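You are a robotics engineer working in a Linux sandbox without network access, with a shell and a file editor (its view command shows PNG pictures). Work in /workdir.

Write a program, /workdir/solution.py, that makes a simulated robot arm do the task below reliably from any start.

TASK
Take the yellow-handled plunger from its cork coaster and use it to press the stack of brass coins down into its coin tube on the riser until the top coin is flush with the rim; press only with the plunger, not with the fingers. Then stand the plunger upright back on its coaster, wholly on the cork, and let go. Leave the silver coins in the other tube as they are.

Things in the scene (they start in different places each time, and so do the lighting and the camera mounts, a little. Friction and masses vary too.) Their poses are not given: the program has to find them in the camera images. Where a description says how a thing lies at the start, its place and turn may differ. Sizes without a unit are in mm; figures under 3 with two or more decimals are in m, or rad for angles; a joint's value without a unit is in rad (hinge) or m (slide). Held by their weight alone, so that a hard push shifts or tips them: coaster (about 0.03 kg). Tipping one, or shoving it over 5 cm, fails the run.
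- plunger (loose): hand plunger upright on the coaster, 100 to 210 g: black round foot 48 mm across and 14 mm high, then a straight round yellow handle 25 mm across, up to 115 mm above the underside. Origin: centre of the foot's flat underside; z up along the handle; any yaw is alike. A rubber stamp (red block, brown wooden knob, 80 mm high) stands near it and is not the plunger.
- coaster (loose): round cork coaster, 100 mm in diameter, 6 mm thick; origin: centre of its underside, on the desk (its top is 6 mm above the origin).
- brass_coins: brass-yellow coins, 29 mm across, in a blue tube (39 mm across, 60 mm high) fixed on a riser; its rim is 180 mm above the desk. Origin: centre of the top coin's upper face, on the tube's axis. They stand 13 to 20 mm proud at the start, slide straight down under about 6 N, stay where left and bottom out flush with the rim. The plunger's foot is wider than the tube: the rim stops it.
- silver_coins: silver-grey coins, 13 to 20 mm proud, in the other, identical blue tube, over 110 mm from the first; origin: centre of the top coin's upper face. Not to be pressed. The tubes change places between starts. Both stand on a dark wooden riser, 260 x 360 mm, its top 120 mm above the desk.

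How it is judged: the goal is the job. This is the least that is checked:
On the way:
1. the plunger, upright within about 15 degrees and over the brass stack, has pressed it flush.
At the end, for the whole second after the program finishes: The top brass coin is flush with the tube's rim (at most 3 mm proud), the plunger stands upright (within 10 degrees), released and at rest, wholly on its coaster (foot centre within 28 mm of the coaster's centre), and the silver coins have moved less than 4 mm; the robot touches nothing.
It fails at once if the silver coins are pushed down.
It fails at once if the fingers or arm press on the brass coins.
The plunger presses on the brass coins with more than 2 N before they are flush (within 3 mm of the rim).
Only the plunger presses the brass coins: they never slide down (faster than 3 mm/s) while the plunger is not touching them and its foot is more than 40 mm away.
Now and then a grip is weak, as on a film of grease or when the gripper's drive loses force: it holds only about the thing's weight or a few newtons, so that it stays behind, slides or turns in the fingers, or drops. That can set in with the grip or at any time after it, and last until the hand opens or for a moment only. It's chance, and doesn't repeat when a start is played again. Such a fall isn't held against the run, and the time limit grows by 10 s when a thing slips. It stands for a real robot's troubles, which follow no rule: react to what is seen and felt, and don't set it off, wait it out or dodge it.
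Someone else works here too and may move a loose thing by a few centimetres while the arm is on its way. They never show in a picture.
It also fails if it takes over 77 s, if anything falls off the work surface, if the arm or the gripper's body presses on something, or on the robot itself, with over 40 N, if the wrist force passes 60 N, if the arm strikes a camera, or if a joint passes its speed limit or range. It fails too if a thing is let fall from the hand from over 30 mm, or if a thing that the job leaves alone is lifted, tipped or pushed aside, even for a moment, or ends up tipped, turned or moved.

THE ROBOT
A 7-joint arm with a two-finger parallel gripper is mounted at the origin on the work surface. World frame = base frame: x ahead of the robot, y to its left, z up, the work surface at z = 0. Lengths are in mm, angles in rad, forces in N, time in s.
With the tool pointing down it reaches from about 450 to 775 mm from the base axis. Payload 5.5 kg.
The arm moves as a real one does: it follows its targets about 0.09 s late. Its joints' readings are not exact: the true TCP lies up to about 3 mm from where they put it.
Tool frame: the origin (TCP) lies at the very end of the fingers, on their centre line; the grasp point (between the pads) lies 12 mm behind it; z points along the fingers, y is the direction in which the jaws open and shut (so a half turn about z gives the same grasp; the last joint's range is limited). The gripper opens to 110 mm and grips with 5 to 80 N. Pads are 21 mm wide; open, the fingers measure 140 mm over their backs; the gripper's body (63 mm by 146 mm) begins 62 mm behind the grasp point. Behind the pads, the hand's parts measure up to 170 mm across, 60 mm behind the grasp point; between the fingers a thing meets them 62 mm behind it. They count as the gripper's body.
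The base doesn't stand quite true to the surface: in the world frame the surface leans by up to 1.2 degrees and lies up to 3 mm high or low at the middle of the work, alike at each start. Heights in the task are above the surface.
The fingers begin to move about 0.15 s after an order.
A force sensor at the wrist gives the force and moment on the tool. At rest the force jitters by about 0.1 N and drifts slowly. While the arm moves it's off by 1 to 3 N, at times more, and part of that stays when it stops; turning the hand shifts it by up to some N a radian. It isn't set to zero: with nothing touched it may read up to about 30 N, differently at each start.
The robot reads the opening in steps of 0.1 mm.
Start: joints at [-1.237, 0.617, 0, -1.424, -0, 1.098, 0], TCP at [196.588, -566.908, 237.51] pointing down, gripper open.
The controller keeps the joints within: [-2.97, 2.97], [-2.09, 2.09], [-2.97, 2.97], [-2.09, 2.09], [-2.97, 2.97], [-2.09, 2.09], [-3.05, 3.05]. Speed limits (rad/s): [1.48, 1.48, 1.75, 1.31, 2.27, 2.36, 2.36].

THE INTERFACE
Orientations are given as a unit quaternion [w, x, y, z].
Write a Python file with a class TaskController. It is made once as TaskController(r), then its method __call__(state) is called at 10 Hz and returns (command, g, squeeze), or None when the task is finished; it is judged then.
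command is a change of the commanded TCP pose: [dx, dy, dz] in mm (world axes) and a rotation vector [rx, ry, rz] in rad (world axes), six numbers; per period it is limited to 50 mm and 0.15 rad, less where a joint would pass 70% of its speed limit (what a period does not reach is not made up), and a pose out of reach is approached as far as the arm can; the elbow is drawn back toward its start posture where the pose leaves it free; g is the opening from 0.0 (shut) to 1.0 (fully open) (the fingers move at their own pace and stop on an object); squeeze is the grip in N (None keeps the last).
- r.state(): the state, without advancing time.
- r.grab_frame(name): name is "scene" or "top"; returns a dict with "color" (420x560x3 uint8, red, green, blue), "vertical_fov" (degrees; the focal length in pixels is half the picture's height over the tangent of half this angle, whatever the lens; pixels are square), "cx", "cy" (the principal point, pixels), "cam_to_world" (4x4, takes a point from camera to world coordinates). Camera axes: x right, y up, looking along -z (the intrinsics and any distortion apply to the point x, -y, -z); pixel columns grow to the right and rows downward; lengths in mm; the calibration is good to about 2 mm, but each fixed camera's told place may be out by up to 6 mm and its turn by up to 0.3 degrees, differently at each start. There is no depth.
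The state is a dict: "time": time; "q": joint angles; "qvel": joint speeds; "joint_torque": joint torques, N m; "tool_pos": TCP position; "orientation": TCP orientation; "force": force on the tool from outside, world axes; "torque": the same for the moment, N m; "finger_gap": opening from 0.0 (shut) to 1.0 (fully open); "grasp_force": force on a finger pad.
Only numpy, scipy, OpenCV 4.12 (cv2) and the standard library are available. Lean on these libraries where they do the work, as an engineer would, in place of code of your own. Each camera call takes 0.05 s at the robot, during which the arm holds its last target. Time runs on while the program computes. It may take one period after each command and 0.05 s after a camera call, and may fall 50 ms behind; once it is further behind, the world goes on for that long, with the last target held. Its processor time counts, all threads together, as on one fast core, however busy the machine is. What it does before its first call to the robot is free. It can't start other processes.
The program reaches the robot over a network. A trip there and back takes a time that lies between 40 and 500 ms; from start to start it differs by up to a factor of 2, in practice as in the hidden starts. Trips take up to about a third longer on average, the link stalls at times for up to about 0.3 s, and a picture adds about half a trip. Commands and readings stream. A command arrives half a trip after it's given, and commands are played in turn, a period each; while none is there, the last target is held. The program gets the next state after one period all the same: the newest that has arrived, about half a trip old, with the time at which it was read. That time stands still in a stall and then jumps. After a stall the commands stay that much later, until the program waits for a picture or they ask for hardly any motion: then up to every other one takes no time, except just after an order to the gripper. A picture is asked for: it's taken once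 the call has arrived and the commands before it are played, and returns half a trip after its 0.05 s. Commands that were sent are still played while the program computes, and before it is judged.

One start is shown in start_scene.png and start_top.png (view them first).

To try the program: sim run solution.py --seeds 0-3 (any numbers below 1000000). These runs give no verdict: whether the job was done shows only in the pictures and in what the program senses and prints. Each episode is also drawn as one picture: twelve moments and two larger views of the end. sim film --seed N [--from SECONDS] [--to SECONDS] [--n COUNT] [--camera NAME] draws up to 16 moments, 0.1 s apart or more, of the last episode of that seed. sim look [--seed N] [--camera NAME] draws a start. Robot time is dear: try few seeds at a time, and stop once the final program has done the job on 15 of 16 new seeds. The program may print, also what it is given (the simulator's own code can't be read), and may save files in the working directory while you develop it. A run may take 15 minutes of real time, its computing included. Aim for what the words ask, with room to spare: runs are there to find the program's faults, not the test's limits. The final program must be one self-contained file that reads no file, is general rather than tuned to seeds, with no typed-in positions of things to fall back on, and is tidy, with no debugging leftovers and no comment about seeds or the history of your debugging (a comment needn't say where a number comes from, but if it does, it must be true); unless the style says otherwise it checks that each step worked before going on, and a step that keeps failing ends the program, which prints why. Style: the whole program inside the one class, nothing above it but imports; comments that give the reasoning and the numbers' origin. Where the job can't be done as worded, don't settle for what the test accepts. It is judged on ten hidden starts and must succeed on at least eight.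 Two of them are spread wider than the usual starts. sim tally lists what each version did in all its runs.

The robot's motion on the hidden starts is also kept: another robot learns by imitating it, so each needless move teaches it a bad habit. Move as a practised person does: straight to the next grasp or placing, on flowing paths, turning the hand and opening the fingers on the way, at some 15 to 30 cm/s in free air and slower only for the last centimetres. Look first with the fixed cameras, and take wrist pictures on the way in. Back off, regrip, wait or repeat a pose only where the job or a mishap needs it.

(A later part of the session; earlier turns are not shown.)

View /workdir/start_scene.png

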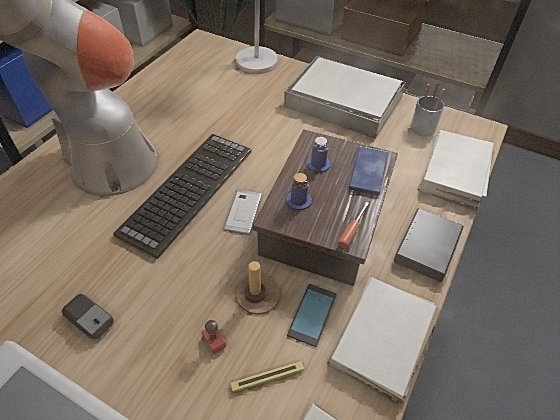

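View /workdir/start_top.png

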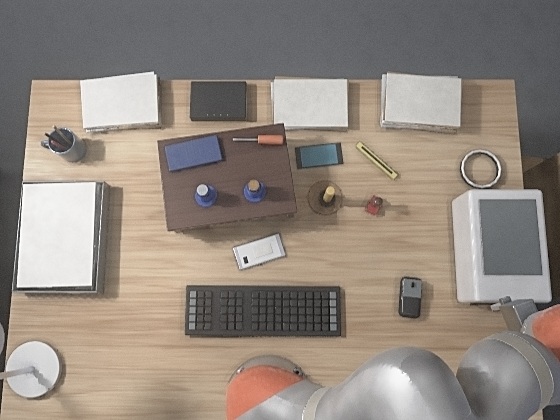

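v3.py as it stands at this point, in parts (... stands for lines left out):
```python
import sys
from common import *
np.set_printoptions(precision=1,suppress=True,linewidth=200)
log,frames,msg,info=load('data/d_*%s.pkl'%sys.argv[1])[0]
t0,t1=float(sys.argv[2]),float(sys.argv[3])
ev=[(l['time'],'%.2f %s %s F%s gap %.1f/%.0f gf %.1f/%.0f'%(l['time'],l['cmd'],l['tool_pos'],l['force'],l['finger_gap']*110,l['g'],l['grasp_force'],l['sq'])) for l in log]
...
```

View /workdir/pics/film_30_9.png

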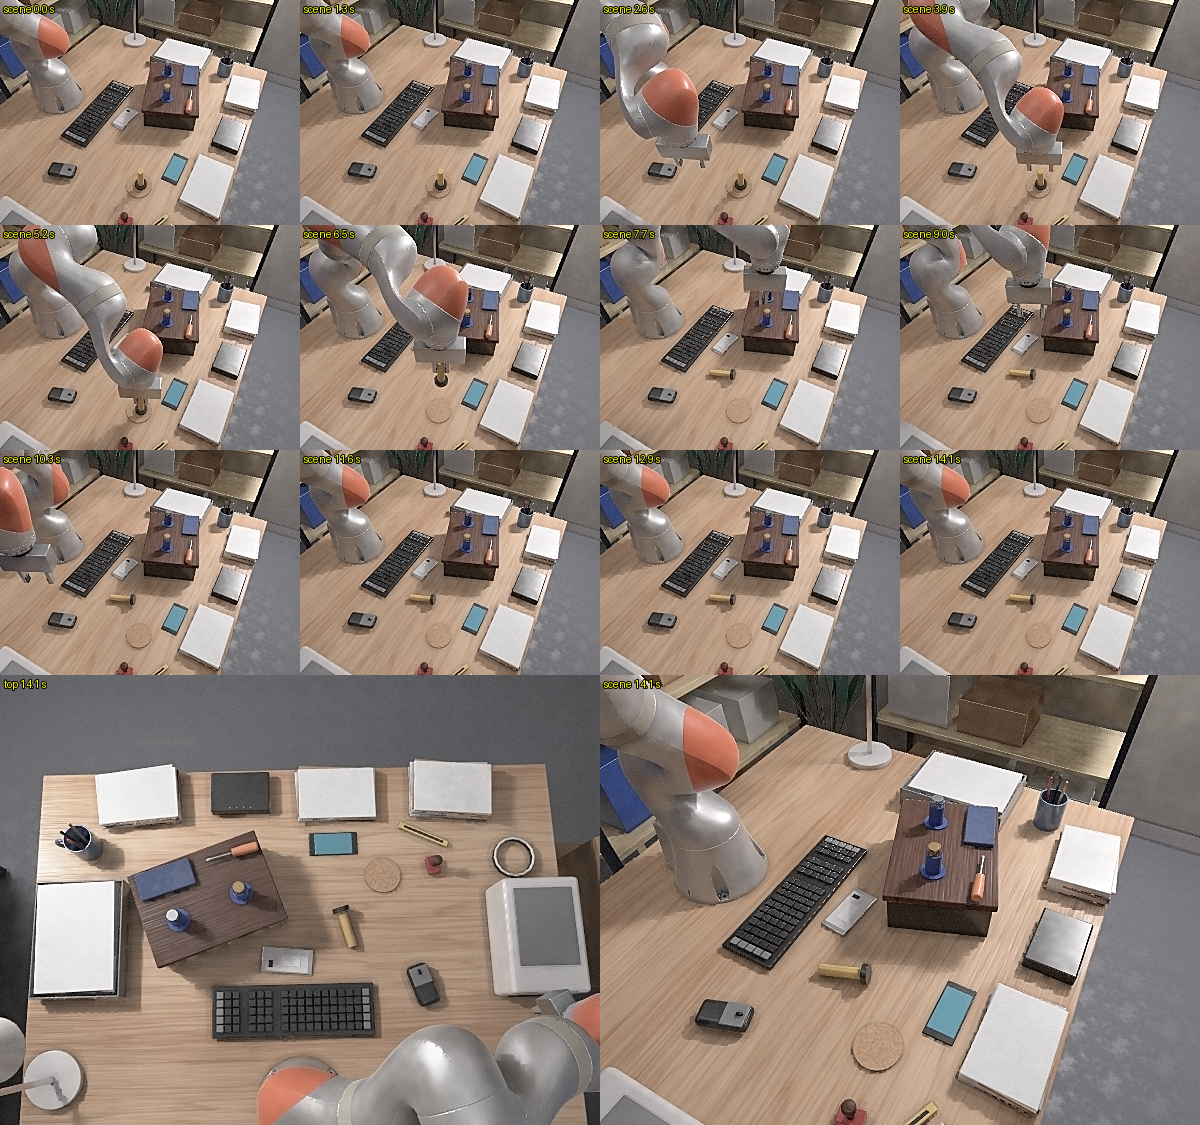

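```bash
cd /workdir; cat solution.py wrap.txt > dev.py; sim run dev.py --seeds 10-19 | grep -v -e drawn -e printed | sed 's/(forces.*limit)//'; python3 v5.py 10
```

View /workdir/m.png

```text
seed 10: ran (18.89 s, 0.09 s of it while the program computed)
  peaks : {'wrist_N': 33.29, 'joint_speed': 0.29}
      0.5 s  plunger at [ 552. -313.    6.], brass at [547. 142. 180.], silver at [581. 279. 180.]
      8.7 s  foot seen +0.5 mm aside and +9.8 mm up (score 1.03)
     10.9 s  pressed flush: hard stop +1.7 mm from the rim as seen
     14.3 s  foot seen -0.5 mm aside and +3.1 mm up (score 1.12)
     17.2 s  the plunger stands 1 mm from the coaster's centre
     17.2 s  done
    min grip ratio 0.98 22012561.pkl
seed 11: ran (19.14 s, 0.1 s of it while the program computed)
  peaks : {'wrist_N': 28.38, 'joint_speed': 0.3}
      0.5 s  plunger at [ 523. -303.    6.], brass at [424. 143. 180.], silver at [380. 283. 180.]
      8.5 s  foot seen -6.6 mm aside and +9.8 mm up (score 0.93)
     10.8 s  pressed flush: hard stop +0.5 mm from the rim as seen
     14.3 s  foot seen -6.5 mm aside and +6.6 mm up (score 1.07)
     17.4 s  the plunger stands 2 mm from the coaster's centre
     17.4 s  done
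    min grip ratio 0.99 23578603.pkl
seed 12: ran (19.86 s, 0.11 s of it while the program computed)
  peaks : {'wrist_N': 30.15, 'joint_speed': 0.3}
      0.7 s  plunger at [ 624. -178.    6.], brass at [552. 175. 180.], silver at [529. 301. 180.]
      9.0 s  foot seen +0.2 mm aside and +4.7 mm up (score 0.94)
     11.8 s  pressed flush: hard stop -2.1 mm from the rim as seen
     15.0 s  foot seen +5.1 mm aside and +3.9 mm up (score 1.09)
     18.0 s  the plunger stands 4 mm from the coaster's centre
     18.0 s  done
    min grip ratio 1.00 22758432.pkl
seed 13: ran (19.5 s, 0.11 s of it while the program computed)
  peaks : {'wrist_N': 30.76, 'joint_speed': 0.36}
      0.5 s  plunger at [ 578. -144.    6.], brass at [523. 274. 180.], silver at [563. 131. 180.]
      8.9 s  foot seen -0.3 mm aside and +7.4 mm up (score 1.05)
     11.4 s  pressed flush: hard stop -0.3 mm from the rim as seen
     15.1 s  foot seen +0.5 mm aside and +4.4 mm up (score 1.21)
     17.8 s  the plunger stands 1 mm from the coaster's centre
     17.8 s  done
    min grip ratio 0.99 28930826.pkl
seed 14: ran (19.72 s, 0.12 s of it while the program computed)
  peaks : {'wrist_N': 26.89, 'joint_speed': 0.55}
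      0.5 s  plunger at [ 486. -218.    6.], brass at [515. 351. 180.], silver at [523. 201. 180.]
      8.8 s  foot seen -3.3 mm aside and +10.0 mm up (score 0.94)
     11.0 s  pressed flush: hard stop +0.2 mm from the rim as seen
     15.1 s  foot seen -1.0 mm aside and +2.5 mm up (score 0.99)
     18.1 s  the plunger stands 0 mm from the coaster's centre
     18.1 s  done
    min grip ratio 0.99 39919134.pkl
seed 15: ran (19.57 s, 0.1 s of it while the program computed)
  peaks : {'wrist_N': 29.49, 'joint_speed': 0.29}
      0.7 s  plunger at [ 554. -158.    6.], brass at [472. 108. 180.], silver at [518. 240. 180.]
      8.8 s  foot seen -0.7 mm aside and +5.6 mm up (score 1.29)
     11.4 s  pressed flush: hard stop +0.3 mm from the rim as seen
     14.5 s  foot seen -0.8 mm aside and +3.3 mm up (score 1.24)
     17.7 s  the plunger stands 1 mm from the coaster's centre
     17.7 s  done
    min grip ratio 1.00 33308798.pkl
seed 16: ran (18.84 s, 0.17 s of it while the program computed)
  peaks : {'wrist_N': 27.31, 'joint_speed': 0.3}
      0.6 s  plunger at [ 495. -200.    6.], brass at [593.  75. 180.], silver at [621. 221. 180.]
      8.4 s  foot seen -1.1 mm aside and +4.5 mm up (score 0.95)
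     11.0 s  pressed flush: hard stop -0.2 mm from the rim as seen
     14.1 s  foot seen -1.7 mm aside and +4.4 mm up (score 1.17)
     17.1 s  the plunger stands 1 mm from the coaster's centre
     17.1 s  done
    min grip ratio 0.99 18946228.pkl
seed 17: ran (18.82 s, 0.09 s of it while the program computed)
  peaks : {'wrist_N': 29.59, 'joint_speed': 0.29}
      0.6 s  plunger at [ 440. -289.    6.], brass at [594. 153. 180.], silver at [574. 290. 180.]
      8.6 s  foot seen -1.9 mm aside and +7.6 mm up (score 0.78)
     10.8 s  pressed flush: hard stop +0.8 mm from the rim as seen
     14.4 s  foot seen -1.3 mm aside and +2.8 mm up (score 1.18)
     17.0 s  the plunger stands 1 mm from the coaster's centre
     17.0 s  done
    min grip ratio 0.99 97282279.pkl
seed 18: ran (19.72 s, 0.11 s of it while the program computed)
  peaks : {'wrist_N': 27.76, 'joint_speed': 0.29}
      0.6 s  plunger at [ 593. -185.    6.], brass at [561. 260. 180.], silver at [494. 124. 180.]
      9.1 s  foot seen -0.5 mm aside and +8.7 mm up (score 0.81)
     11.5 s  pressed flush: hard stop +0.6 mm from the rim as seen
     15.0 s  foot seen +3.0 mm aside and +4.0 mm up (score 0.95)
     18.0 s  the plunger stands 3 mm from the coaster's centre
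     18.0 s  done
    min grip ratio 1.00 27204595.pkl
seed 19: ran (18.99 s, 0.1 s of it while the program computed)
  peaks : {'wrist_N': 33.02, 'joint_speed': 0.35}
      0.7 s  plunger at [ 430. -210.    6.], brass at [605. 143. 180.], silver at [591. 303. 180.]
      8.5 s  foot seen -0.0 mm aside and +7.3 mm up (score 0.79)
     10.7 s  pressed flush: hard stop +2.3 mm from the rim as seen
     14.1 s  foot seen +0.0 mm aside and +3.3 mm up (score 1.27)
     17.2 s  the plunger stands 1 mm from the coaster's centre
     17.2 s  done
    min grip ratio 1.00 85586455.pkl
10 run
```

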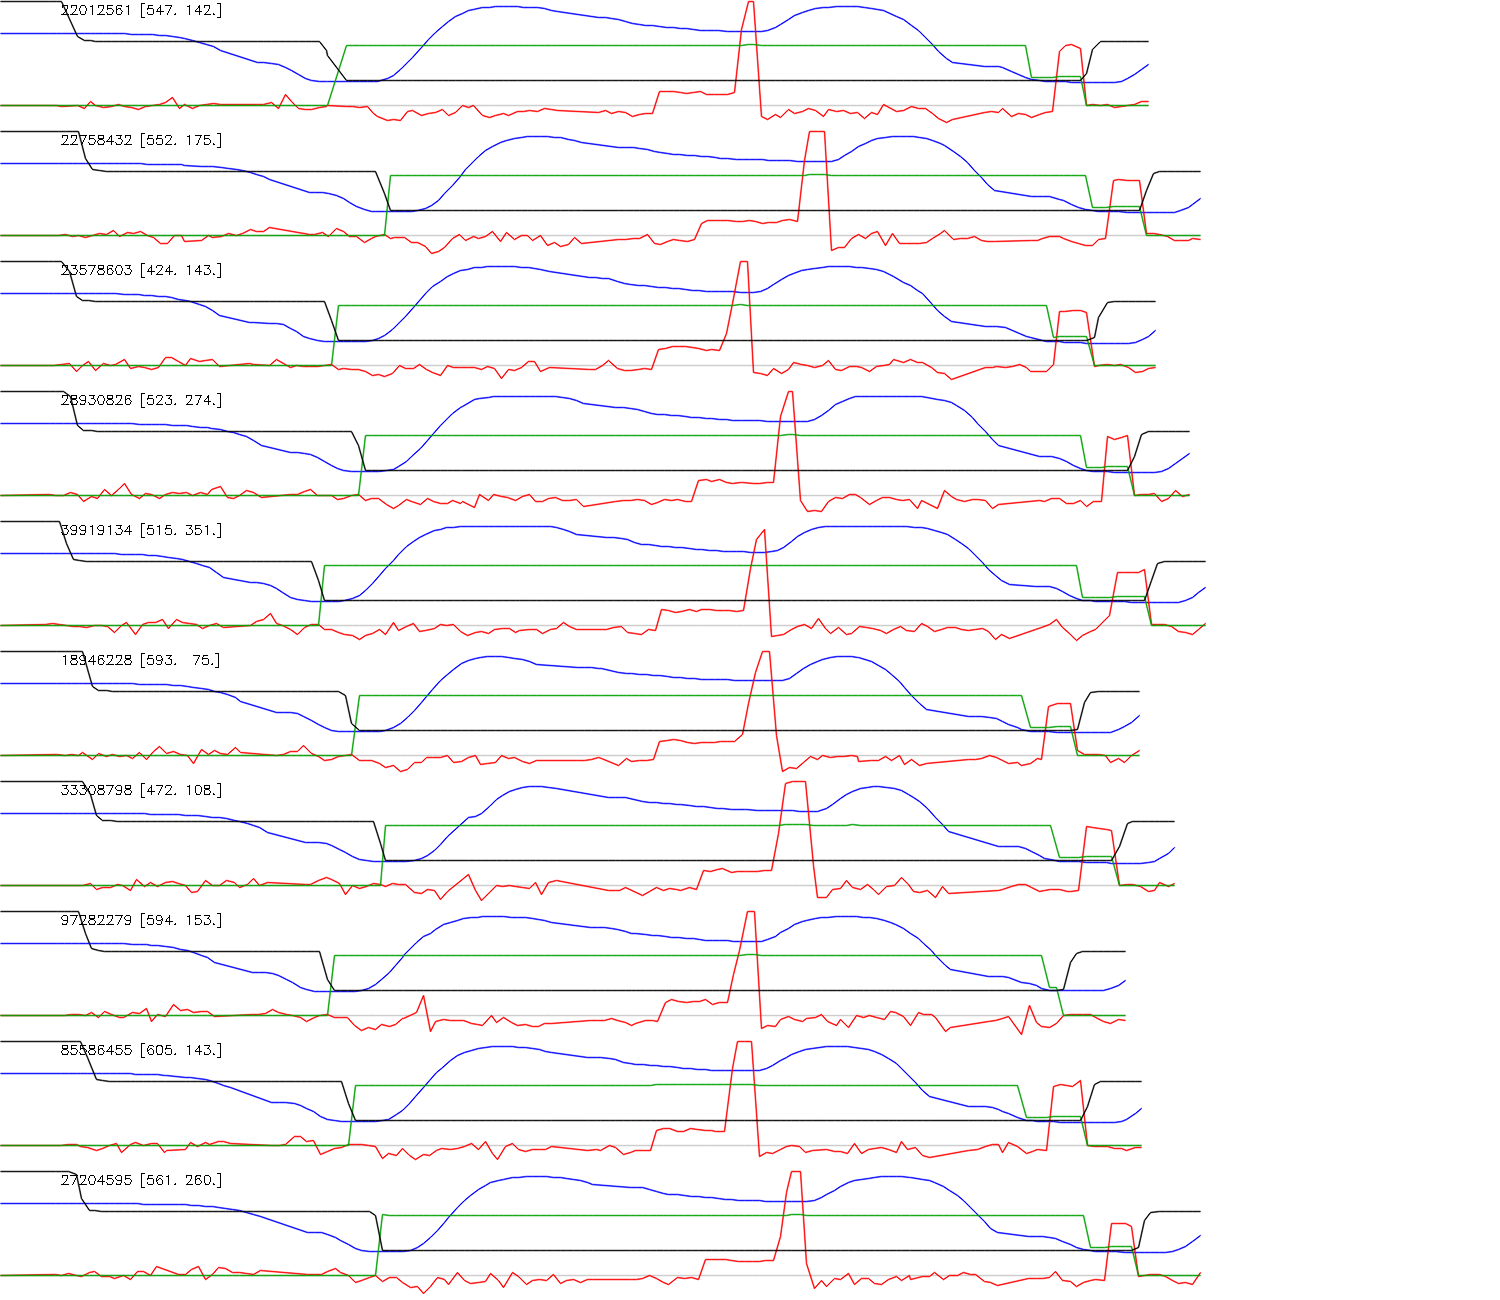

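```bash
cd /workdir; cp solution.py v1.py; cat > solution.py <<'E'
import cv2
import numpy as np
from scipy.interpolate import BSpline
from scipy.spatial.transform import Rotation, Slerp


class TaskController:
    """Presses the brass coins flush with the plunger and stands it back on its coaster.

    The job is one generator that yields a command per period. Both fixed cameras find the
    things at the start. After that the arm hides them from the top camera, so the scene camera
    takes one look before each of the three descents, where the hand has to slow down anyway.
    The desk leans, so contacts are ended by the wrist force and not at computed heights.
    Lengths are in mm, forces in N, times in s.
    """

    UP = np.array([0.0, 0.0, 1.0])
    PERIOD = 0.1

    # Sizes from the task.
    FOOT_RADIUS, FOOT_HEIGHT = 24.0, 14.0
    HANDLE_RADIUS, HANDLE_TOP = 12.5, 115.0
    COASTER_RADIUS, COASTER_TOP = 50.0, 6.0
    TUBE_RADIUS, COIN_RADIUS = 19.5, 14.5
    RIM, MOST_PROUD = 180.0, 20.0
    RISER_SIZE, RISER_TOP = np.array([360.0, 260.0]), 120.0
    STROKE, PAD_DEPTH = 110.0, 12.0
    # Each tube stands on a blue flange; its size is estimated from the pictures.
    FLANGE_RADIUS, FLANGE_HEIGHT = 31.0, 3.0

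    # Fingertips this far above the foot's underside: the plunger hangs below the pads, 42 mm of
    # handle can slide before it is lost, and the hand's body stays 30 mm above a nearby riser.
    HANG = 73.0
    # About 20 mm of room on each side of the handle, yet the fingers stay over the coaster.
    OPENING = 64.0
    # Just enough to free the handle when it is to be taken again on the spot.
    AJAR = 45.0
    # The handle was measured to slide in the pads at about twice the squeeze. That caps the
    # force on the stiff rim near 30 N (limit 60) while the news of the contact is on its way.
    SQUEEZE = 15.0
    # The same cap, halved for the last millimetres of setting down.
    LIGHT_SQUEEZE = 7.0
    # Between the 6 N that moves the coins and the 30 N at which the handle slides.
    RIM_FORCE = 11.0
    # Above the 3 N by which the force reading may be off while the arm moves.
    TOUCH_FORCE = 3.5

    # The foot crosses high enough to clear the coins (200) even after the longest slide.
    CARRY_HEIGHT = 255.0
    # The empty fingers only have to clear the coins.
    CRUISE_HEIGHT = 240.0
    # 0.06 g hardly adds to the load on the grip. These rates keep the joints below the 70 %
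    # of their speed limits at which commands are cut short.
    SPEED, ACCELERATION, TURN_RATE = 260.0, 600.0, 0.8
    TRIES = 4

    class Failure(Exception):
        """A step cannot be done; the text says why."""

    class Lost(Exception):
        """The plunger is not where it should be; the text says how that shows."""

    class View:
        """One picture: its geometry, its colour maps and the fitting of outlines to it."""

        def __init__(self, frame):
            pose = np.array(frame["cam_to_world"], float)
            rgb = frame["color"]
            self.axes = pose[:3, :3] * [1, -1, -1]
            self.eye = pose[:3, 3]
            self.focal = rgb.shape[0] / 2 / np.tan(np.radians(frame["vertical_fov"]) / 2)
            self.centre = np.array([frame["cx"], frame["cy"]])
            # Differences of logarithms do not change with the brightness of the light;
            # the 12 added first keeps the noise of dark pixels from blowing up.
            smooth = cv2.GaussianBlur(rgb.astype(np.float32), (0, 0), 0.7)
            r, g, b = cv2.split(np.log(smooth + 12))
            # Yellow has much green over blue, and red close to green. It is counted from the
            # picture's middle, which is mostly desk, so that the light's tint drops out.
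            yellow = (g - b) - 0.8 * np.abs(r - g)
            self.yellow = np.maximum(yellow - np.median(yellow[120:340:4, 140:420:4]), 0)
            self.blue = b - (r + g) / 2
            self.red = r - g
            self.dark = -(r + g + b) / 3

        def project(self, points):
            local = (points - self.eye) @ self.axes
            return self.centre + self.focal * local[..., :2] / local[..., 2:]

        def ray(self, pixel):
            ray = self.axes @ np.append((pixel - self.centre) / self.focal, 1)
            return ray / np.linalg.norm(ray)

        def at_height(self, pixel, z):
            ray = self.ray(pixel)
            return self.eye + ray * (z - self.eye[2]) / ray[2]

        def at_range(self, pixel, point):
            """The point on a pixel's ray that passes nearest to the vertical through a point."""
            ray = self.ray(pixel)
            return self.eye + ray * (ray[:2] @ (point - self.eye)[:2]) / (ray[:2] @ ray[:2])

        def hull(self, corners):
            return cv2.convexHull(self.project(corners).astype(np.float32))[:, 0]

        def silhouette(self, base, axis, radius, low, high):
            """The image polygon of a cylinder reaching from low to high along its axis."""
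            across = np.linalg.svd(axis[None])[2][1:]
            angle = np.linspace(0, 2 * np.pi, 32, endpoint=False)
            ring = base + radius * np.c_[np.cos(angle), np.sin(angle)] @ across
            return self.hull(np.vstack([ring + low * axis, ring + high * axis]))

        @staticmethod
        def outline(polygon, covers=()):
            """Even points round a polygon, with outward normals, less those that are covered."""
            closed = np.vstack([polygon, polygon[:1]])
            run = np.r_[0, np.cumsum(np.linalg.norm(np.diff(closed, axis=0), axis=1))]
            stops = np.linspace(0, run[-1], 56, endpoint=False)
            points = np.column_stack([np.interp(stops, run, column) for column in closed.T])
            along = np.roll(points, -1, axis=0) - np.roll(points, 1, axis=0)
            normals = along[:, ::-1] * [1, -1] / np.linalg.norm(along, axis=1)[:, None]
            # A margin of 1.5 pixels keeps the samples off the cover's own blurred edge.
            shown = [all(cv2.pointPolygonTest(cover, tuple(point), True) < -1.5 for cover in covers)
                     for point in points]
            return points[shown], normals[shown]

        @staticmethod
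        def sample(image, pixels):
            return cv2.remap(image, pixels.astype(np.float32), None, cv2.INTER_LINEAR,
                             borderMode=cv2.BORDER_REPLICATE)

        def contrast(self, image, outline, shifts, full, width=1.3):
            """Mean step from outside to inside the shifted outline, from -1 to 1.

            A step saturates near `full`, so one strong edge cannot outvote the whole shape.
            """
            points, normals = outline
            if len(points) == 0:
                return np.zeros(len(shifts))
            edge, flank = shifts[:, None] + points, width * normals
            step = self.sample(image, edge - flank) - self.sample(image, edge + flank)
            return np.tanh(step / full).mean(axis=1)

        def search(self, score, point, reach):
            """The best pixel for a point within `reach` pixels, to a fifth of one, and its score."""
            best = np.zeros(2)
            for span, pitch in ((reach, 1.0), (1.0, 0.2)):
                grid = np.arange(-span, span + pitch / 2, pitch)
                shifts = best + np.stack(np.meshgrid(grid, grid), axis=-1).reshape(-1, 2)
                scores = score(shifts)
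                best = shifts[scores.argmax()]
            return self.project(point) + best, float(scores.max())

        @staticmethod
        def spots(image):
            """The dozen strongest spots about as wide as the handle or a tube in a colour map."""
            band = cv2.GaussianBlur(image, (0, 0), 3) - cv2.GaussianBlur(image, (0, 0), 6)
            peak = (band == cv2.dilate(band, np.ones((21, 21)))) & (band > 0.01)
            rows, columns = np.nonzero(peak)
            return np.c_[columns, rows][np.argsort(-band[rows, columns])[:12]].astype(float)

    def __init__(self, r):
        self.robot = r
        self.state = None
        self.push = 0.0             # upward force that has lasted for two readings
        self.position = None        # commanded TCP pose, kept by adding up the commands
        self.rotation = None
        self.last_step = np.zeros(3)
        self.opening = self.STROKE
        self.squeeze = self.SQUEEZE
        self.holding = False
        self.flush = False
        self.first = {}             # each camera's picture of the start, with its place corrected
        self.lookout = None         # a place for the hand from which it hides nothing
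        self.plunger = None         # centre of the foot's underside, where it last stood
        self.coaster = None         # centre of the cork's top
        self.brass = None           # centres of the two rims
        self.silver = None
        self.brass_pixels = None    # the brass tube's rim in the scene and the top picture
        self.riser = None           # centre and heading; only looked for after a fall
        self.jaw = None             # direction in which the jaws open while working
        self.commands = self.job()

    def __call__(self, state):
        # A stall of the link jerks the arm and leaves a spike in a single reading.
        if self.state is not None and state["time"] > self.state["time"]:
            self.push = min(state["force"][2], self.state["force"][2])
        self.state = state
        try:
            return next(self.commands, None)
        except self.Failure as reason:
            self.report(f"stopped: {reason}")
            return None

    def report(self, text):
        print(f"{self.state['time']:5.1f} s  {text}")

    # ------------------------------------------------------------------ the job

    def job(self):
        self.adopt_measured_pose()
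        self.lookout = self.position.copy()
        self.survey()
        for attempt in range(self.TRIES):
            try:
                if attempt > 0:
                    yield from self.find_again()
                yield from self.pick_up()
                if not self.flush:
                    yield from self.press()
                yield from self.put_back()
                self.report("done")
                return
            except self.Lost as sign:
                self.report(sign)
                yield from self.open_and_brake()
        raise self.Failure(f"the plunger was lost or misplaced {self.TRIES} times")

    def pick_up(self):
        """Goes above the handle, looks whether it is still there, and grips it."""
        self.opening, self.squeeze = self.OPENING, self.SQUEEZE
        # After a fall the plunger may stand where the jaws only fit when turned.
        for degrees in (0, 30, -30, 60, 90):
            attitude = Rotation.from_euler("z", degrees, degrees=True) * self.attitude(self.jaw)
            if self.hand_fits(self.plunger + self.HANG * self.UP, attitude):
                break
        else:
            raise self.Failure("the plunger stands where the hand has no room")
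        # 20 mm over the handle is more than the desk's lean and the arm's error together.
        above = (self.HANDLE_TOP + 20) * self.UP
        yield from self.travel(self.plunger + above, attitude)
        # 35 pixels are some 70 mm, more than someone would move it.
        seen = self.standing_plunger(self.look("scene"), 35)
        if seen is None:
            raise self.Lost("the plunger is not below the hand")
        moved = np.linalg.norm(seen - self.plunger)
        self.plunger = seen
        waypoints = [seen + self.HANG * self.UP]
        if moved > 8:
            # Line up first, so that the fingers come down on both sides of the handle.
            self.report(f"the plunger has moved by {moved:.0f} mm")
            waypoints = [seen + above, seen + above - 10 * self.UP] + waypoints
        yield from self.glide(waypoints, speed=150)
        yield from self.grip()

    def press(self):
        """Carries the plunger over the brass stack and pushes until the rim stops it."""
        unslid = self.brass[2] + self.HANG
        for _ in range(self.TRIES):
            # 40 mm over the rim the foot is still 20 mm clear of the tallest stack.
            yield from self.carry(self.brass + 40 * self.UP)
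            seat = self.aim(self.look("scene"), self.brass)
            hard = self.state["force"][2] + self.RIM_FORCE
            self.plunger = self.brass.copy()
            # The picture gives the rim's height to a few mm, hence the margins: the coins are
            # met and pushed at 20 mm/s, and only the rim is crept up to.
            yield from self.glide([seat + (self.MOST_PROUD + 5) * self.UP], speed=100, end_speed=20)
            yield from self.feel_down(seat[2] + 4, 20, hard)
            stop = yield from self.feel_down(seat[2] - 11, 7, hard)
            if stop is None:
                # The hand went well past the rim's height, so the handle slid in a weak grip.
                # The plunger stands on the stack, 0 to 20 mm proud, and is taken again there.
                self.report("the handle slid while pressing")
                yield from self.regrip(unslid + 12)
            elif stop > seat[2] + 9:
                # That is nearer to an unpressed stack (13 mm or more) than to the rim.
                self.report(f"stopped hard {stop - seat[2]:.0f} mm above the rim")
            else:
                # The coins give way at 6 N until they are flush, so this stop is the rim.
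                self.flush = True
                self.report(f"pressed flush: hard stop {stop - seat[2]:+.1f} mm from the rim as seen")
                if stop > unslid + 15:
                    self.report("the handle has slid too far down for the way back")
                    yield from self.regrip(unslid)
                return
        raise self.Failure("the brass coins could not be pressed flush")

    def put_back(self):
        """Carries the plunger to the coaster, stands it on the middle, lets go and checks."""
        # 50 mm up, the foot clears the cork after any slide and hides little of its edge.
        yield from self.carry(self.coaster + 50 * self.UP)
        view = self.look("scene")
        self.coaster = self.find_coaster(view)
        seat = self.aim(view, self.coaster)
        touch = self.state["force"][2] + self.TOUCH_FORCE
        self.plunger = self.coaster.copy()
        near = seat + 5 * self.UP
        lined_up = np.r_[seat[:2], (self.position[2] + near[2]) / 2]
        yield from self.glide([lined_up, near], speed=120, end_speed=10)
        self.squeeze = self.LIGHT_SQUEEZE
        # A weak grip slides without a clear touch; 10 mm past the seat the foot is down anyway.
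        yield from self.feel_down(seat[2] - 10, 10, touch)
        yield from self.release(self.OPENING)
        yield from self.glide([np.r_[seat[:2], self.coaster[2] + self.HANDLE_TOP + 35]], speed=200)

        view = self.look("scene")
        seen = self.standing_plunger(view, 20)
        if seen is None:
            raise self.Lost("the plunger has not stayed upright on the coaster")
        self.plunger, self.coaster = seen, self.find_coaster(view)
        off_centre = np.linalg.norm(self.plunger - self.coaster)
        self.report(f"the plunger stands {off_centre:.0f} mm from the coaster's centre")
        # The foot is wholly on the cork up to 26 mm; 6 mm are kept for the measurement.
        if off_centre > 20:
            raise self.Lost("that is too near the edge")

    # ------------------------------------------------------------------ after a mishap

    def open_and_brake(self):
        self.holding = False
        self.opening = self.OPENING
        step = self.last_step
        for share in (0.6, 0.3, 0.0):
            yield from self.command(self.position + share * step)

    def find_again(self):
        """Finds a lost plunger, first where it last stood, and leaves it standing upright."""
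        seen = self.standing_plunger(self.look("scene"), 8)
        if seen is not None and np.linalg.norm(seen - self.plunger) < 12:
            return
        # One camera cannot tell how high it has landed, and the arm is in the other's way.
        self.riser = self.find_riser()
        yield from self.travel(self.lookout, self.attitude(self.jaw))
        # Lying, it rests on the foot's edge and the handle's end: atan(11.5 / 101) = 0.113.
        lying = Rotation.from_euler("yz", [(np.pi / 2 + 0.113, heading) for heading
                                           in np.radians(np.arange(0, 360, 20))]).apply(self.UP)
        _, foot, axis = self.find_moved_plunger([self.UP, *lying])
        tilt = np.degrees(np.arccos(axis[2]))
        self.report(f"found the plunger at {np.round(foot)}, tilted by {tilt:.0f} degrees")
        if tilt < 15:
            self.plunger = foot
        elif tilt > 70:
            yield from self.stand_up(foot, axis)
        else:
            raise self.Failure("the plunger leans on something and cannot be gripped safely")

    def stand_up(self, foot, axis):
        """Grips the lying plunger from above and stands it on the brass stack.

        With the plunger upright the hand then lies nearly level, and only up there has it room.
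        """
        heading = self.level(axis)
        jaw = np.cross(self.UP, heading)
        # Of the two equal grasps, the one nearer the middle of the last joint's range.
        jaw *= np.copysign(1, jaw @ self.sideways(foot))
        # Held 88 mm up the handle and leaning toward its end, the level hand clears the silver.
        for lean in np.radians([12, 25, 7]):
            tool = -np.cos(lean) * self.UP - np.sin(lean) * heading
            tcp, grasp = foot + 88 * axis + self.PAD_DEPTH * tool, self.attitude(jaw, tool)
            if self.hand_fits(tcp, grasp):
                break
        else:
            raise self.Failure("the plunger lies where the hand has no room")
        self.opening, self.squeeze = self.OPENING, self.SQUEEZE
        yield from self.travel(tcp + 12 * self.UP, grasp)
        yield from self.settle()
        # The handle's middle is only 16 mm off the ground, so the fingertips feel for the ground.
        # The arm was measured at up to 55 N/mm, so the target may lead it by only 0.6 mm.
        touch = self.state["force"][2] + self.TOUCH_FORCE
        if (yield from self.feel_down(tcp[2] - 6, 2, touch, lead=0.6)) is not None:
            yield from self.glide([self.position + 2.5 * self.UP])
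        yield from self.grip()
        yield from self.glide([np.r_[self.position[:2], self.CRUISE_HEIGHT]])

        # The hand points across the arm's reach and toward the scene camera, which then sees
        # the plunger in front of it. It turns by way of the middle of the last joint's range.
        side = self.sideways(self.brass)
        forward = side * np.copysign(1, side @ (self.first["scene"].eye - self.brass))
        yaw = Rotation.from_rotvec(np.arctan2(np.cross(heading, forward)[2], heading @ forward) * self.UP)
        turn = Rotation.align_vectors(self.UP, yaw.apply(axis))[0] * yaw
        way = [self.attitude(side), self.attitude(yaw.apply(jaw)), turn * grasp]
        goal = self.brass + 45 * self.UP + turn.apply(tcp - foot)
        yield from self.glide(self.route_round_silver(goal), way)
        yield from self.settle()

        views, foot, axis = self.find_moved_plunger([self.UP])
        straighten = Rotation.align_vectors(self.UP, axis)[0]
        # Foot and rim are triangulated alike, so the cameras' errors drop out of their difference.
        arm = goal - self.brass - 45 * self.UP
        seat = self.position + self.triangulate(views, self.brass_pixels)[0] - foot
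        seat += straighten.apply(arm) - arm
        touch = self.state["force"][2] + self.TOUCH_FORCE
        yield from self.glide([seat + (self.MOST_PROUD + 8) * self.UP], [straighten * self.rotation], 60)
        yield from self.feel_down(seat[2] - 10, 10, touch)
        yield from self.release(self.OPENING)
        proud = np.clip(self.position[2] - seat[2], 0, self.MOST_PROUD)
        self.plunger = self.brass + proud * self.UP
        self.report("stood the plunger on the brass stack")
        # 70 mm up, the fingers are well over the handle's end and free to turn back.
        yield from self.glide([self.position + 70 * self.UP], speed=150)
        yield from self.glide([self.position + 30 * self.UP], way[1::-1])
        yield from self.settle()

    def hand_fits(self, tcp, attitude):
        """Whether the arm reaches this pose with the open hand clear of the riser and the tubes."""
        if self.riser is None:
            return True
        # From the start pose: the wrist is 284 mm behind the fingertips. With the shoulder 360 mm
        # up and links of 420 and 400 mm, the elbow's range keeps it 412 to 820 mm away.
        wrist = tcp + attitude.apply([0, 0, -284]) - 360 * self.UP
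        finger_backs = self.OPENING / 2 + 15
        fingers = np.mgrid[-11:11:3j, -finger_backs:finger_backs:7j, 0:0:1j].reshape(3, -1).T
        body = np.mgrid[-32:32:5j, -85:85:11j, -140:-72:2j].reshape(3, -1).T
        points = tcp + attitude.apply(np.vstack([fingers, body]))
        centre, heading = self.riser
        on_riser = np.abs(Rotation.from_euler("z", -heading).apply(points - centre)[:, :2])
        # 6 mm of margin sideways; fingertips level with the riser's top are resting on it.
        struck = (on_riser < self.RISER_SIZE / 2 + 6).all(axis=1) & (points[:, 2] < self.RISER_TOP - 25)
        for rim in (self.brass, self.silver):
            near = np.linalg.norm((points - rim)[:, :2], axis=1) < self.TUBE_RADIUS + 8
            struck |= near & (points[:, 2] < rim[2] + self.MOST_PROUD + 6)
        return 415 < np.linalg.norm(wrist) < 800 and not struck.any()

    # ------------------------------------------------------------------ the fingers

    def gap(self):
        return self.state["finger_gap"] * self.STROKE

    def grip(self):
        """Closes on the handle; a grip that falls short of its force is taken again."""
        def firm():
            return self.state["grasp_force"] > 0.7 * self.squeeze

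        def on_handle():
            return abs(self.gap() - 2 * self.HANDLE_RADIUS) < 3

        for _ in range(self.TRIES):
            self.opening = 0.0
            # 1.5 s cover the slowest link, a stall and the fingers' travel.
            yield from self.wait_for(lambda: firm() and on_handle() or self.gap() < self.HANDLE_RADIUS, 1.5)
            if firm() and on_handle():
                self.holding = True
                return
            if self.gap() < self.HANDLE_RADIUS:
                raise self.Lost("the fingers closed on nothing")
            self.report(f"poor grip: {self.state['grasp_force']:.1f} N at {self.gap():.1f} mm")
            yield from self.release(self.AJAR)
        raise self.Failure("the fingers get no firm grip on the handle")

    def regrip(self, height):
        """Takes the plunger, which stands on the stack, again with the fingertips at a height."""
        yield from self.release(self.AJAR)
        yield from self.glide([np.r_[self.position[:2], height]], speed=100)
        yield from self.grip()

    def release(self, opening):
        self.holding = False
        self.opening = opening
        if not (yield from self.wait_for(lambda: self.gap() > self.AJAR - 10, 3.0)):
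            raise self.Failure("the fingers do not open")

    # ------------------------------------------------------------------ motion

    @staticmethod
    def level(vector):
        return np.r_[vector[:2], 0] / np.linalg.norm(vector[:2])

    def sideways(self, point):
        """The direction in which turning the base moves a point."""
        return np.cross(self.UP, self.level(point))

    @staticmethod
    def attitude(jaw, tool=-UP):
        return Rotation.from_matrix(np.column_stack([np.cross(jaw, tool), jaw, tool]))

    def adopt_measured_pose(self):
        self.position = np.array(self.state["tool_pos"], float)
        self.rotation = Rotation.from_quat(self.state["orientation"], scalar_first=True)

    def command(self, position, rotation=None):
        """One period's command. Fingers that close up on nothing have lost the plunger."""
        rotation = self.rotation if rotation is None else rotation
        self.last_step = position - self.position
        turn = (rotation * self.rotation.inv()).as_rotvec()
        self.position, self.rotation = position, rotation
        yield np.r_[self.last_step, turn], self.opening / self.STROKE, self.squeeze
        if self.holding and self.gap() < 1.5 * self.HANDLE_RADIUS:
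            raise self.Lost("the plunger has left the fingers")

    def wait_for(self, condition, seconds):
        for _ in range(round(seconds / self.PERIOD)):
            if condition():
                return True
            yield from self.command(self.position)
        return condition()

    def settle(self):
        """Checks that a wide turn of the hand has arrived, as a joint's limit may cut it short."""
        def arrived():
            actual = Rotation.from_quat(self.state["orientation"], scalar_first=True)
            return (np.linalg.norm(self.state["tool_pos"] - self.position) < 0.5
                    and (actual * self.rotation.inv()).magnitude() < 0.01)

        for _ in range(self.TRIES):
            if (yield from self.wait_for(arrived, 1.2)):
                return
            position, rotation = self.position, self.rotation
            self.adopt_measured_pose()
            yield from self.glide([position], [rotation], speed=80)
        raise self.Failure("the arm does not reach its pose")

    def feel_down(self, lowest, speed, force, lead=np.inf):
        """Descends until the upward force is felt and returns that height, or None at `lowest`."""
        while self.push < force:
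            if self.position[2] <= lowest:
                return None
            z = max(self.position[2] - speed * self.PERIOD, self.state["tool_pos"][2] - lead)
            yield from self.command(np.r_[self.position[:2], z])
        return self.state["tool_pos"][2]

    def curve(self, waypoints):
        """A smooth curve from the hand to the last waypoint that rounds off the others."""
        control = np.vstack([self.position, *waypoints])
        degree = min(2, len(waypoints))
        knots = np.r_[[0] * degree, np.linspace(0, 1, len(control) - degree + 1), [1] * degree]
        return BSpline(knots, control, degree)(np.linspace(0, 1, 150))

    def glide(self, waypoints, attitudes=(), speed=SPEED, end_speed=0.0):
        """Follows the curve within speed and acceleration, turning through the attitudes on the way."""
        points = self.curve(waypoints)
        legs = np.diff(points, axis=0)
        # The tiny terms keep a move or a turn of zero length from dividing by zero.
        lengths = np.linalg.norm(legs, axis=1) + 1e-6
        run = np.r_[0, np.cumsum(lengths)]
        bend = np.linalg.norm(np.diff(legs / lengths[:, None], axis=0), axis=1) / lengths[1:] + 1e-9
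        keys = Rotation.concatenate([self.rotation, *(attitudes or [self.rotation])])
        turned = np.r_[0, np.cumsum((keys[1:] * keys[:-1].inv()).magnitude() + 1e-9)]
        attitude_at = Slerp(turned / turned[-1], keys)
        # The squared speed allowed at each point, and then what can be reached from every other.
        allowed = np.r_[0, np.minimum(speed ** 2, self.ACCELERATION / bend), end_speed ** 2]
        speeds = np.sqrt((allowed + 2 * self.ACCELERATION * np.abs(run[:, None] - run)).min(axis=1))
        times = np.r_[0, np.cumsum(2 * lengths / (speeds[1:] + speeds[:-1]))]
        times *= max(1, turned[-1] / run[-1] * speeds.max() / self.TURN_RATE)
        for time in np.linspace(0, times[-1], int(times[-1] / self.PERIOD) + 2)[1:]:
            position = np.array([np.interp(time, times, column) for column in points.T])
            yield from self.command(position, attitude_at(np.interp(time, times, run) / run[-1]))

    def route(self, goal, height):
        """Waypoints up to the crossing height, and waypoints from there down to the goal."""
        height = max(height, goal[2] + 15)

        def climb(point):
            # A second waypoint on a long climb keeps its lower half upright, clear of the riser.
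            top = np.r_[point[:2], height]
            return [point + 15 * self.UP, top] if height - point[2] > 110 else [top]

        rising = climb(self.position) if self.position[2] < height - 10 else []
        return rising, climb(goal)[::-1] + [goal]

    def route_round_silver(self, goal):
        """A plunger that fell on the silver coins would push them down, so the way bows round them."""
        height = self.CARRY_HEIGHT + self.HANG
        rising, falling = self.route(goal, height)
        side = np.cross(self.UP, self.level(goal - self.position))
        abreast = np.r_[self.silver[:2], height] + side * (side @ (goal - self.silver))
        bows = [[abreast + sign * width * side] for width in range(10, 200, 10) for sign in (1, -1)]
        for bow in [[]] + bows:
            points = self.curve(rising + bow + falling)[:, :2]
            # 20 mm of air between the foot and the tube, and no bow to inside the arm's reach.
            air = np.linalg.norm(points - self.silver[:2], axis=1).min() - self.FOOT_RADIUS - self.TUBE_RADIUS
            radii = np.linalg.norm(points, axis=1)
            if air > 20 and (not bow or radii.min() >= min(450, radii[0], radii[-1])):
                return rising + bow + falling
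        return rising + falling

    def travel(self, goal, attitude):
        """Moves the empty hand to the goal and turns it on the way."""
        if np.linalg.norm((goal - self.position)[:2]) < 30 and goal[2] < self.position[2]:
            waypoints = [np.r_[goal[:2], self.position[2]], goal]
        else:
            # After a fall the plunger may stand on the riser, or have to be reached past the tubes.
            height = self.CRUISE_HEIGHT if self.riser is None else self.CARRY_HEIGHT + self.HANG
            rising, falling = self.route(goal, height)
            waypoints = rising + falling
        yield from self.glide(waypoints, [attitude])

    def carry(self, foot):
        """Takes the plunger's foot to a place, ready for a picture."""
        goal = foot + self.HANG * self.UP
        if np.linalg.norm((goal - self.position)[:2]) < 40:
            waypoints = [np.r_[self.position[:2], goal[2]], goal]
        else:
            waypoints = self.route_round_silver(goal)
        yield from self.glide(waypoints, [self.attitude(self.jaw)])
        # The arm trails by about a period, and the picture has to show it where it ends.
        yield from self.command(self.position)

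    # ------------------------------------------------------------------ seeing

    def look(self, camera):
        view = self.View(self.robot.grab_frame(camera))
        if camera in self.first:
            view.eye = self.first[camera].eye
        self.state = self.robot.state()
        return view

    def survey(self):
        """Finds the plunger and both tubes, and makes the two cameras agree."""
        for _ in range(self.TRIES):
            views = scene, top = self.look("scene"), self.look("top")
            score, _, _, pixels = self.find_plunger(views, [self.UP])
            tubes = self.find_tubes(scene, top)
            # In trial pictures the plunger scored 1.5 or more and other yellow things under 1.
            if score > 1.1 and tubes is not None:
                break
        else:
            raise self.Failure("a brass and a silver stack are not both to be seen" if tubes is None
                               else "the plunger is not to be seen")
        # The cameras' errors are independent and of like size, so their mean is the best guess.
        feet = [view.at_height(pixel, self.COASTER_TOP) for view, pixel in zip(views, pixels)]
        rims = [np.mean([view.at_height(pixel, self.RIM) for view, pixel in zip(views, tube)], axis=0)
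                for tube in tubes]
        self.plunger = np.mean(feet, axis=0)
        self.coaster = self.plunger.copy()
        # Shifting each camera onto that mean lets it work alone later. The rims' heights as the
        # scene camera then sees them take in the desk's lean.
        for view, foot in zip(views, feet):
            view.eye = view.eye + self.plunger - foot
        self.brass, self.silver = (scene.at_range(tube[0], rim) for tube, rim in zip(tubes, rims))
        self.brass_pixels = tubes[0]
        # With the plunger wiped out, the yellow that is left belongs to the background.
        for view in views:
            plunger = view.silhouette(self.plunger, self.UP, self.FOOT_RADIUS, 0, self.HANDLE_TOP)
            cv2.fillConvexPoly(view.yellow, plunger.astype(np.int32), 0)
        self.first = {"scene": scene, "top": top}
        # With the jaws across its line of sight, the scene camera sees between the fingers.
        across = np.cross(self.level((self.plunger + self.brass) / 2 - scene.eye), self.UP)
        self.jaw = across * np.copysign(1, across @ self.rotation.apply([0, 1, 0]))
        self.report(f"plunger at {np.round(self.plunger)}, brass at {np.round(self.brass)}, "
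                    f"silver at {np.round(self.silver)}")

    @staticmethod
    def triangulate(views, pixels):
        """The point nearest to both rays, and how far the rays miss each other."""
        rays = [view.ray(pixel) for view, pixel in zip(views, pixels)]
        across = [np.eye(3) - np.outer(ray, ray) for ray in rays]
        point = np.linalg.solve(sum(across), sum(a @ view.eye for a, view in zip(across, views)))
        return point, 2 * np.linalg.norm(across[0] @ (point - views[0].eye))

    def fit_plunger(self, view, foot, axis, reach, covers=()):
        """Fits a yellow handle on a dark foot; returns the foot's pixel and a score up to 2."""
        handle = view.silhouette(foot, axis, self.HANDLE_RADIUS, self.FOOT_HEIGHT, self.HANDLE_TOP)
        disc = view.silhouette(foot, axis, self.FOOT_RADIUS, 0, self.FOOT_HEIGHT)
        if axis @ (view.eye - foot) > 0:
            handle_edge, disc_edge = view.outline(handle, covers), view.outline(disc, [handle])
        else:
            handle_edge, disc_edge = view.outline(handle, [disc]), view.outline(disc)
        return view.search(lambda shifts: view.contrast(view.yellow, handle_edge, shifts, 0.15)
                           + view.contrast(view.dark, disc_edge, shifts, 0.7), foot, reach)

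    def standing_plunger(self, view, reach):
        """The foot of the plunger if it stands near its last place and at that height, or None."""
        foot = self.plunger
        # The second round fits the outline as it looks from the place found in the first.
        for span in (reach, 2):
            pixel, score = self.fit_plunger(view, foot, self.UP, span)
            foot = view.at_height(pixel, self.plunger[2])
        return foot if score > 0.55 else None

    def fit_in_both(self, views, middle, axis, reach):
        """The plunger with this axis and its handle about here: score, foot, axis and pixels."""
        foot = middle - (self.FOOT_HEIGHT + self.HANDLE_TOP) / 2 * axis
        for span in (reach, 1):
            pixels, scores = zip(*(self.fit_plunger(view, foot, axis, span) for view in views))
            foot, miss = self.triangulate(views, pixels)
        # The stated errors of the two cameras add up to less than 28 mm.
        return sum(scores) if miss < 28 else 0.0, foot, axis, pixels

    def find_plunger(self, views, axes):
        """The best such fit over all yellow spots that both cameras see within the arm's range."""
        fits = [(0.0, None, None, None)]
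        top_spots = views[1].spots(views[1].yellow)
        for scene_spot in views[0].spots(views[0].yellow):
            for top_spot in top_spots:
                middle, miss = self.triangulate(views, (scene_spot, top_spot))
                # A spot may be anywhere along the handle, up to 18 pixels from its middle.
                if miss < 50 and -40 < middle[2] < 380 and 300 < np.hypot(*middle[:2]) < 900:
                    fits += [self.fit_in_both(views, middle, axis, 18) for axis in axes]
        return max(fits, key=lambda fit: fit[0])

    def find_moved_plunger(self, axes):
        """Takes both pictures; returns them with the foot and axis, starting from the given axes."""
        views = self.look("scene"), self.look("top")
        for view, first in zip(views, self.first.values()):
            view.yellow = np.maximum(view.yellow - first.yellow, 0)
        score, foot, axis, _ = self.find_plunger(views, axes)
        # With the background's yellow gone, the handle alone is proof enough.
        if score < 0.5:
            raise self.Failure("the plunger is nowhere to be seen")
        for step in (0.14, 0.14, 0.07, 0.035):
            middle = foot + (self.FOOT_HEIGHT + self.HANDLE_TOP) / 2 * axis
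            tries = axis + step * np.mgrid[-1:2, -1:2].reshape(2, -1).T @ np.linalg.svd(axis[None])[2][1:]
            fits = [self.fit_in_both(views, middle, tried / np.linalg.norm(tried), 4) for tried in tries]
            _, foot, axis, _ = max(fits, key=lambda fit: fit[0])
        return views, foot, axis

    def fit_tube(self, view, rim, reach):
        """Fits a blue tube on its flange; returns the rim's pixel and a score up to 1."""
        floor = self.RISER_TOP - self.RIM
        flange = view.silhouette(rim, self.UP, self.FLANGE_RADIUS, floor, floor + self.FLANGE_HEIGHT)
        wall = view.silhouette(rim, self.UP, self.TUBE_RADIUS, floor, 0)
        coins = view.silhouette(rim, self.UP, self.COIN_RADIUS, 0, self.MOST_PROUD)
        parts = view.outline(flange, [wall, coins]), view.outline(wall, [flange, coins])
        edge = [np.vstack(part) for part in zip(*parts)]
        return view.search(lambda shifts: view.contrast(view.blue, edge, shifts, 0.5), rim, reach)

    def find_tubes(self, scene, top):
        """The rims' pixels in both pictures, brass first, or None."""
        tubes = []
        for spot in top.spots(top.blue):
            rim = top.at_height(spot, self.RISER_TOP) + (self.RIM - self.RISER_TOP) * self.UP
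            top_pixel, top_score = self.fit_tube(top, rim, 10)
            rim = top.at_height(top_pixel, self.RIM)
            # The cameras may disagree by over 20 mm, some 10 pixels.
            scene_pixel, scene_score = self.fit_tube(scene, rim, 12)
            # From above the top coin shows its own colour; from the side it mirrors the lamps.
            coin = top.project(rim + 16 * self.UP) + np.mgrid[-2:3, -2:3].T
            tubes.append({"score": top_score + scene_score, "blue": np.median(top.sample(top.blue, coin)),
                          "rim": rim, "pixels": (scene_pixel, top_pixel)})
        tubes.sort(key=lambda tube: -tube["score"])
        # Two spots may lead to the same tube; the tubes are over 110 mm apart.
        others = [tube for tube in tubes if np.linalg.norm(tube["rim"] - tubes[0]["rim"]) > 90]
        # In trial pictures tubes scored 0.65 or more and other blue things under 0.3,
        # and brass was at least 0.25 less blue than silver.
        if not others or others[0]["score"] < 0.45:
            return None
        brass, silver = sorted((tubes[0], others[0]), key=lambda tube: tube["blue"])
        return (brass["pixels"], silver["pixels"]) if silver["blue"] - brass["blue"] > 0.1 else None

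    def find_riser(self):
        """Centre and heading of the dark rectangle under the tubes, whose long side is about along them."""
        top = self.first["top"]
        start = np.r_[(self.brass + self.silver)[:2] / 2, self.RISER_TOP]
        corners = np.c_[self.RISER_SIZE / 2 * [[1, 1], [1, -1], [-1, -1], [-1, 1]], np.zeros(4)]
        line = self.brass - self.silver
        fits = []
        for heading in np.arctan2(line[1], line[0]) + np.radians(np.arange(-30, 31, 1.5)):
            edge = top.outline(top.hull(start + Rotation.from_euler("z", heading).apply(corners)))
            pixel, score = top.search(lambda shifts: top.contrast(top.dark, edge, shifts, 0.4), start, 30)
            fits.append((score, top.at_height(pixel, self.RISER_TOP), heading))
        return max(fits, key=lambda fit: fit[0])[1:]

    def find_coaster(self, view):
        """Cork is a little darker and redder than the desk, and its edge is a thin dark line."""
        points, normals = edge = view.outline(
            view.silhouette(self.coaster, self.UP, self.COASTER_RADIUS, -self.COASTER_TOP, 0))
        # The two flanks of that line, which lies 0.7 pixels inside the outline.
        flanks = (points + 0.3 * normals, normals), (points - 1.7 * normals, -normals)

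        def score(shifts):
            line = sum(view.contrast(view.dark, flank, shifts, 0.1, 1.0) for flank in flanks)
            return (line + view.contrast(view.dark, edge, shifts, 0.1, 1.5)
                    + view.contrast(view.red, edge, shifts, 0.03, 2.0))

        pixel, best = view.search(score, self.coaster, 35)
        # In trial pictures the coaster scored 1.5 or more.
        if best < 0.9:
            raise self.Failure("the coaster is not to be seen")
        return view.at_height(pixel, self.COASTER_TOP)

    def aim(self, view, target):
        """The TCP position that seats the held plunger's foot on a target below it.

        The camera that placed the target measures the foot, sideways and in height, so its own
        error, the arm's and any slide of the handle all drop out.
        """
        tcp = np.array(self.state["tool_pos"], float)
        foot = tcp - self.HANG * self.UP
        # The hand's body, 63 mm thick and 74 mm behind the fingertips, may hide the handle's top.
        body = view.silhouette(tcp, self.UP, 36, 74, 140)
        # 20 pixels cover the longest slide.
        pixel, score = self.fit_plunger(view, foot, self.UP, 20, [body])
        if score < 0.3:
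            if self.state["grasp_force"] < 0.5:
                raise self.Lost("the plunger is neither seen nor felt in the hand")
            raise self.Failure("the plunger is felt in the hand but not seen upright")
        # The jaws centre the handle, so it can only be off along the line of sight by turning.
        error = view.at_range(pixel, foot) - foot
        self.report(f"foot seen {error @ self.jaw:+.1f} mm aside and {error[2]:+.1f} mm up")
        return target + self.HANG * self.UP - error
E
sed -i "s/'brass_pixel','corrections','jaw_axis'/'jaw','riser'/" wrap.txt
cat > t5.py <<'E'
from common import load
from solution import *
import time,pickle
tiles=[]
for i,d in enumerate(load()):
    class R:
        def grab_frame(s,n): return d[n+'0']
        def state(s): return d['st']
    c=TaskController(R()); t=time.process_time(); c(d['st']); t=time.process_time()-t
    V=[c.look('scene'),c.look('top')]
    f=c.fit_in_both; al=[]
    def g(*a): r=f(*a); al.append(r); return r
    c.fit_in_both=g; sc,foot,_,_=c.find_plunger(V,[c.UP])
    t2=time.process_time(); ce,h=c.find_riser(); t2=time.process_time()-t2
    print('   %.2f other %.2f  %.2f s %.2f s'%(sc,max([0]+[a[0] for a in al if np.linalg.norm(a[1]-foot)>30]),t,t2))
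    im=d['top0']['color'][...,::-1].copy(); co=np.c_[c.RISER_SIZE / 2 * [[1, 1], [1, -1], [-1, -1], [-1, 1]], np.zeros(4)]
    cv2.polylines(im,[np.round(V[1].hull(ce+Rotation.from_euler('z',h).apply(co))).astype(np.int32)],True,(0,255,0)); tiles.append(im[90:310,80:340])
cv2.imwrite('m.png',np.vstack([np.hstack(tiles[i:i+5]) for i in range(0,20,5)]))
for n in('61720808','61782628'):
    log,fr,msg,info=load('data/d_*%s.pkl'%n)[0]; q=list(fr)
    class R:
        def grab_frame(s,n):
            while q[0][0]!=n: q.pop(0)
            return q.pop(0)[1]
        def state(s): return d['st']
    c=TaskController(R()); c(d['st']); q[:]=fr[4:]
    lying = Rotation.from_euler("yz", [(np.pi / 2 + 0.113, heading) for heading in np.radians(np.arange(0, 360, 20))]).apply(c.UP)
    t=time.process_time(); print(c.find_moved_plunger([c.UP,*lying])[1:],time.process_time()-t)
    print('absent',c.fit_plunger(c.View(fr[3][1]),c.plunger,c.UP,35)[1])
E
python3 t5.py | grep -v brass
```

View /workdir/m.png

```text
   2.25 other 0.70  0.10 s 0.21 s
   2.04 other 0.68  0.10 s 0.22 s
   2.01 other 0.78  0.09 s 0.21 s
   2.25 other 0.67  0.09 s 0.23 s
   1.71 other 0.66  0.10 s 0.22 s
   1.90 other 0.67  0.10 s 0.22 s
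   1.60 other 0.71  0.08 s 0.21 s
   2.10 other 0.68  0.10 s 0.27 s
   1.76 other 0.67  0.11 s 0.22 s
   1.97 other 0.59  0.09 s 0.23 s
   2.11 other 0.66  0.09 s 0.22 s
   1.97 other 0.61  0.09 s 0.23 s
   2.35 other 0.51  0.09 s 0.22 s
   1.96 other 0.71  0.10 s 0.22 s
   1.78 other 0.54  0.12 s 0.23 s
   1.98 other 0.72  0.11 s 0.24 s
   2.04 other 0.61  0.12 s 0.23 s
   2.06 other 0.72  0.09 s 0.23 s
   1.88 other 0.64  0.11 s 0.24 s
   2.09 other 0.68  0.10 s 0.23 s
(array([ 460.79574104, -139.52973717,   -0.66466007]), array([0., 0., 1.])) 0.3769922600000015
absent 0.1642591804265976
(array([ 524.70043319, -110.9709751 ,   21.2154929 ]), array([-0.94044699, -0.30608118, -0.14789785])) 0.37294126699999985
absent 0.18238642811775208
```

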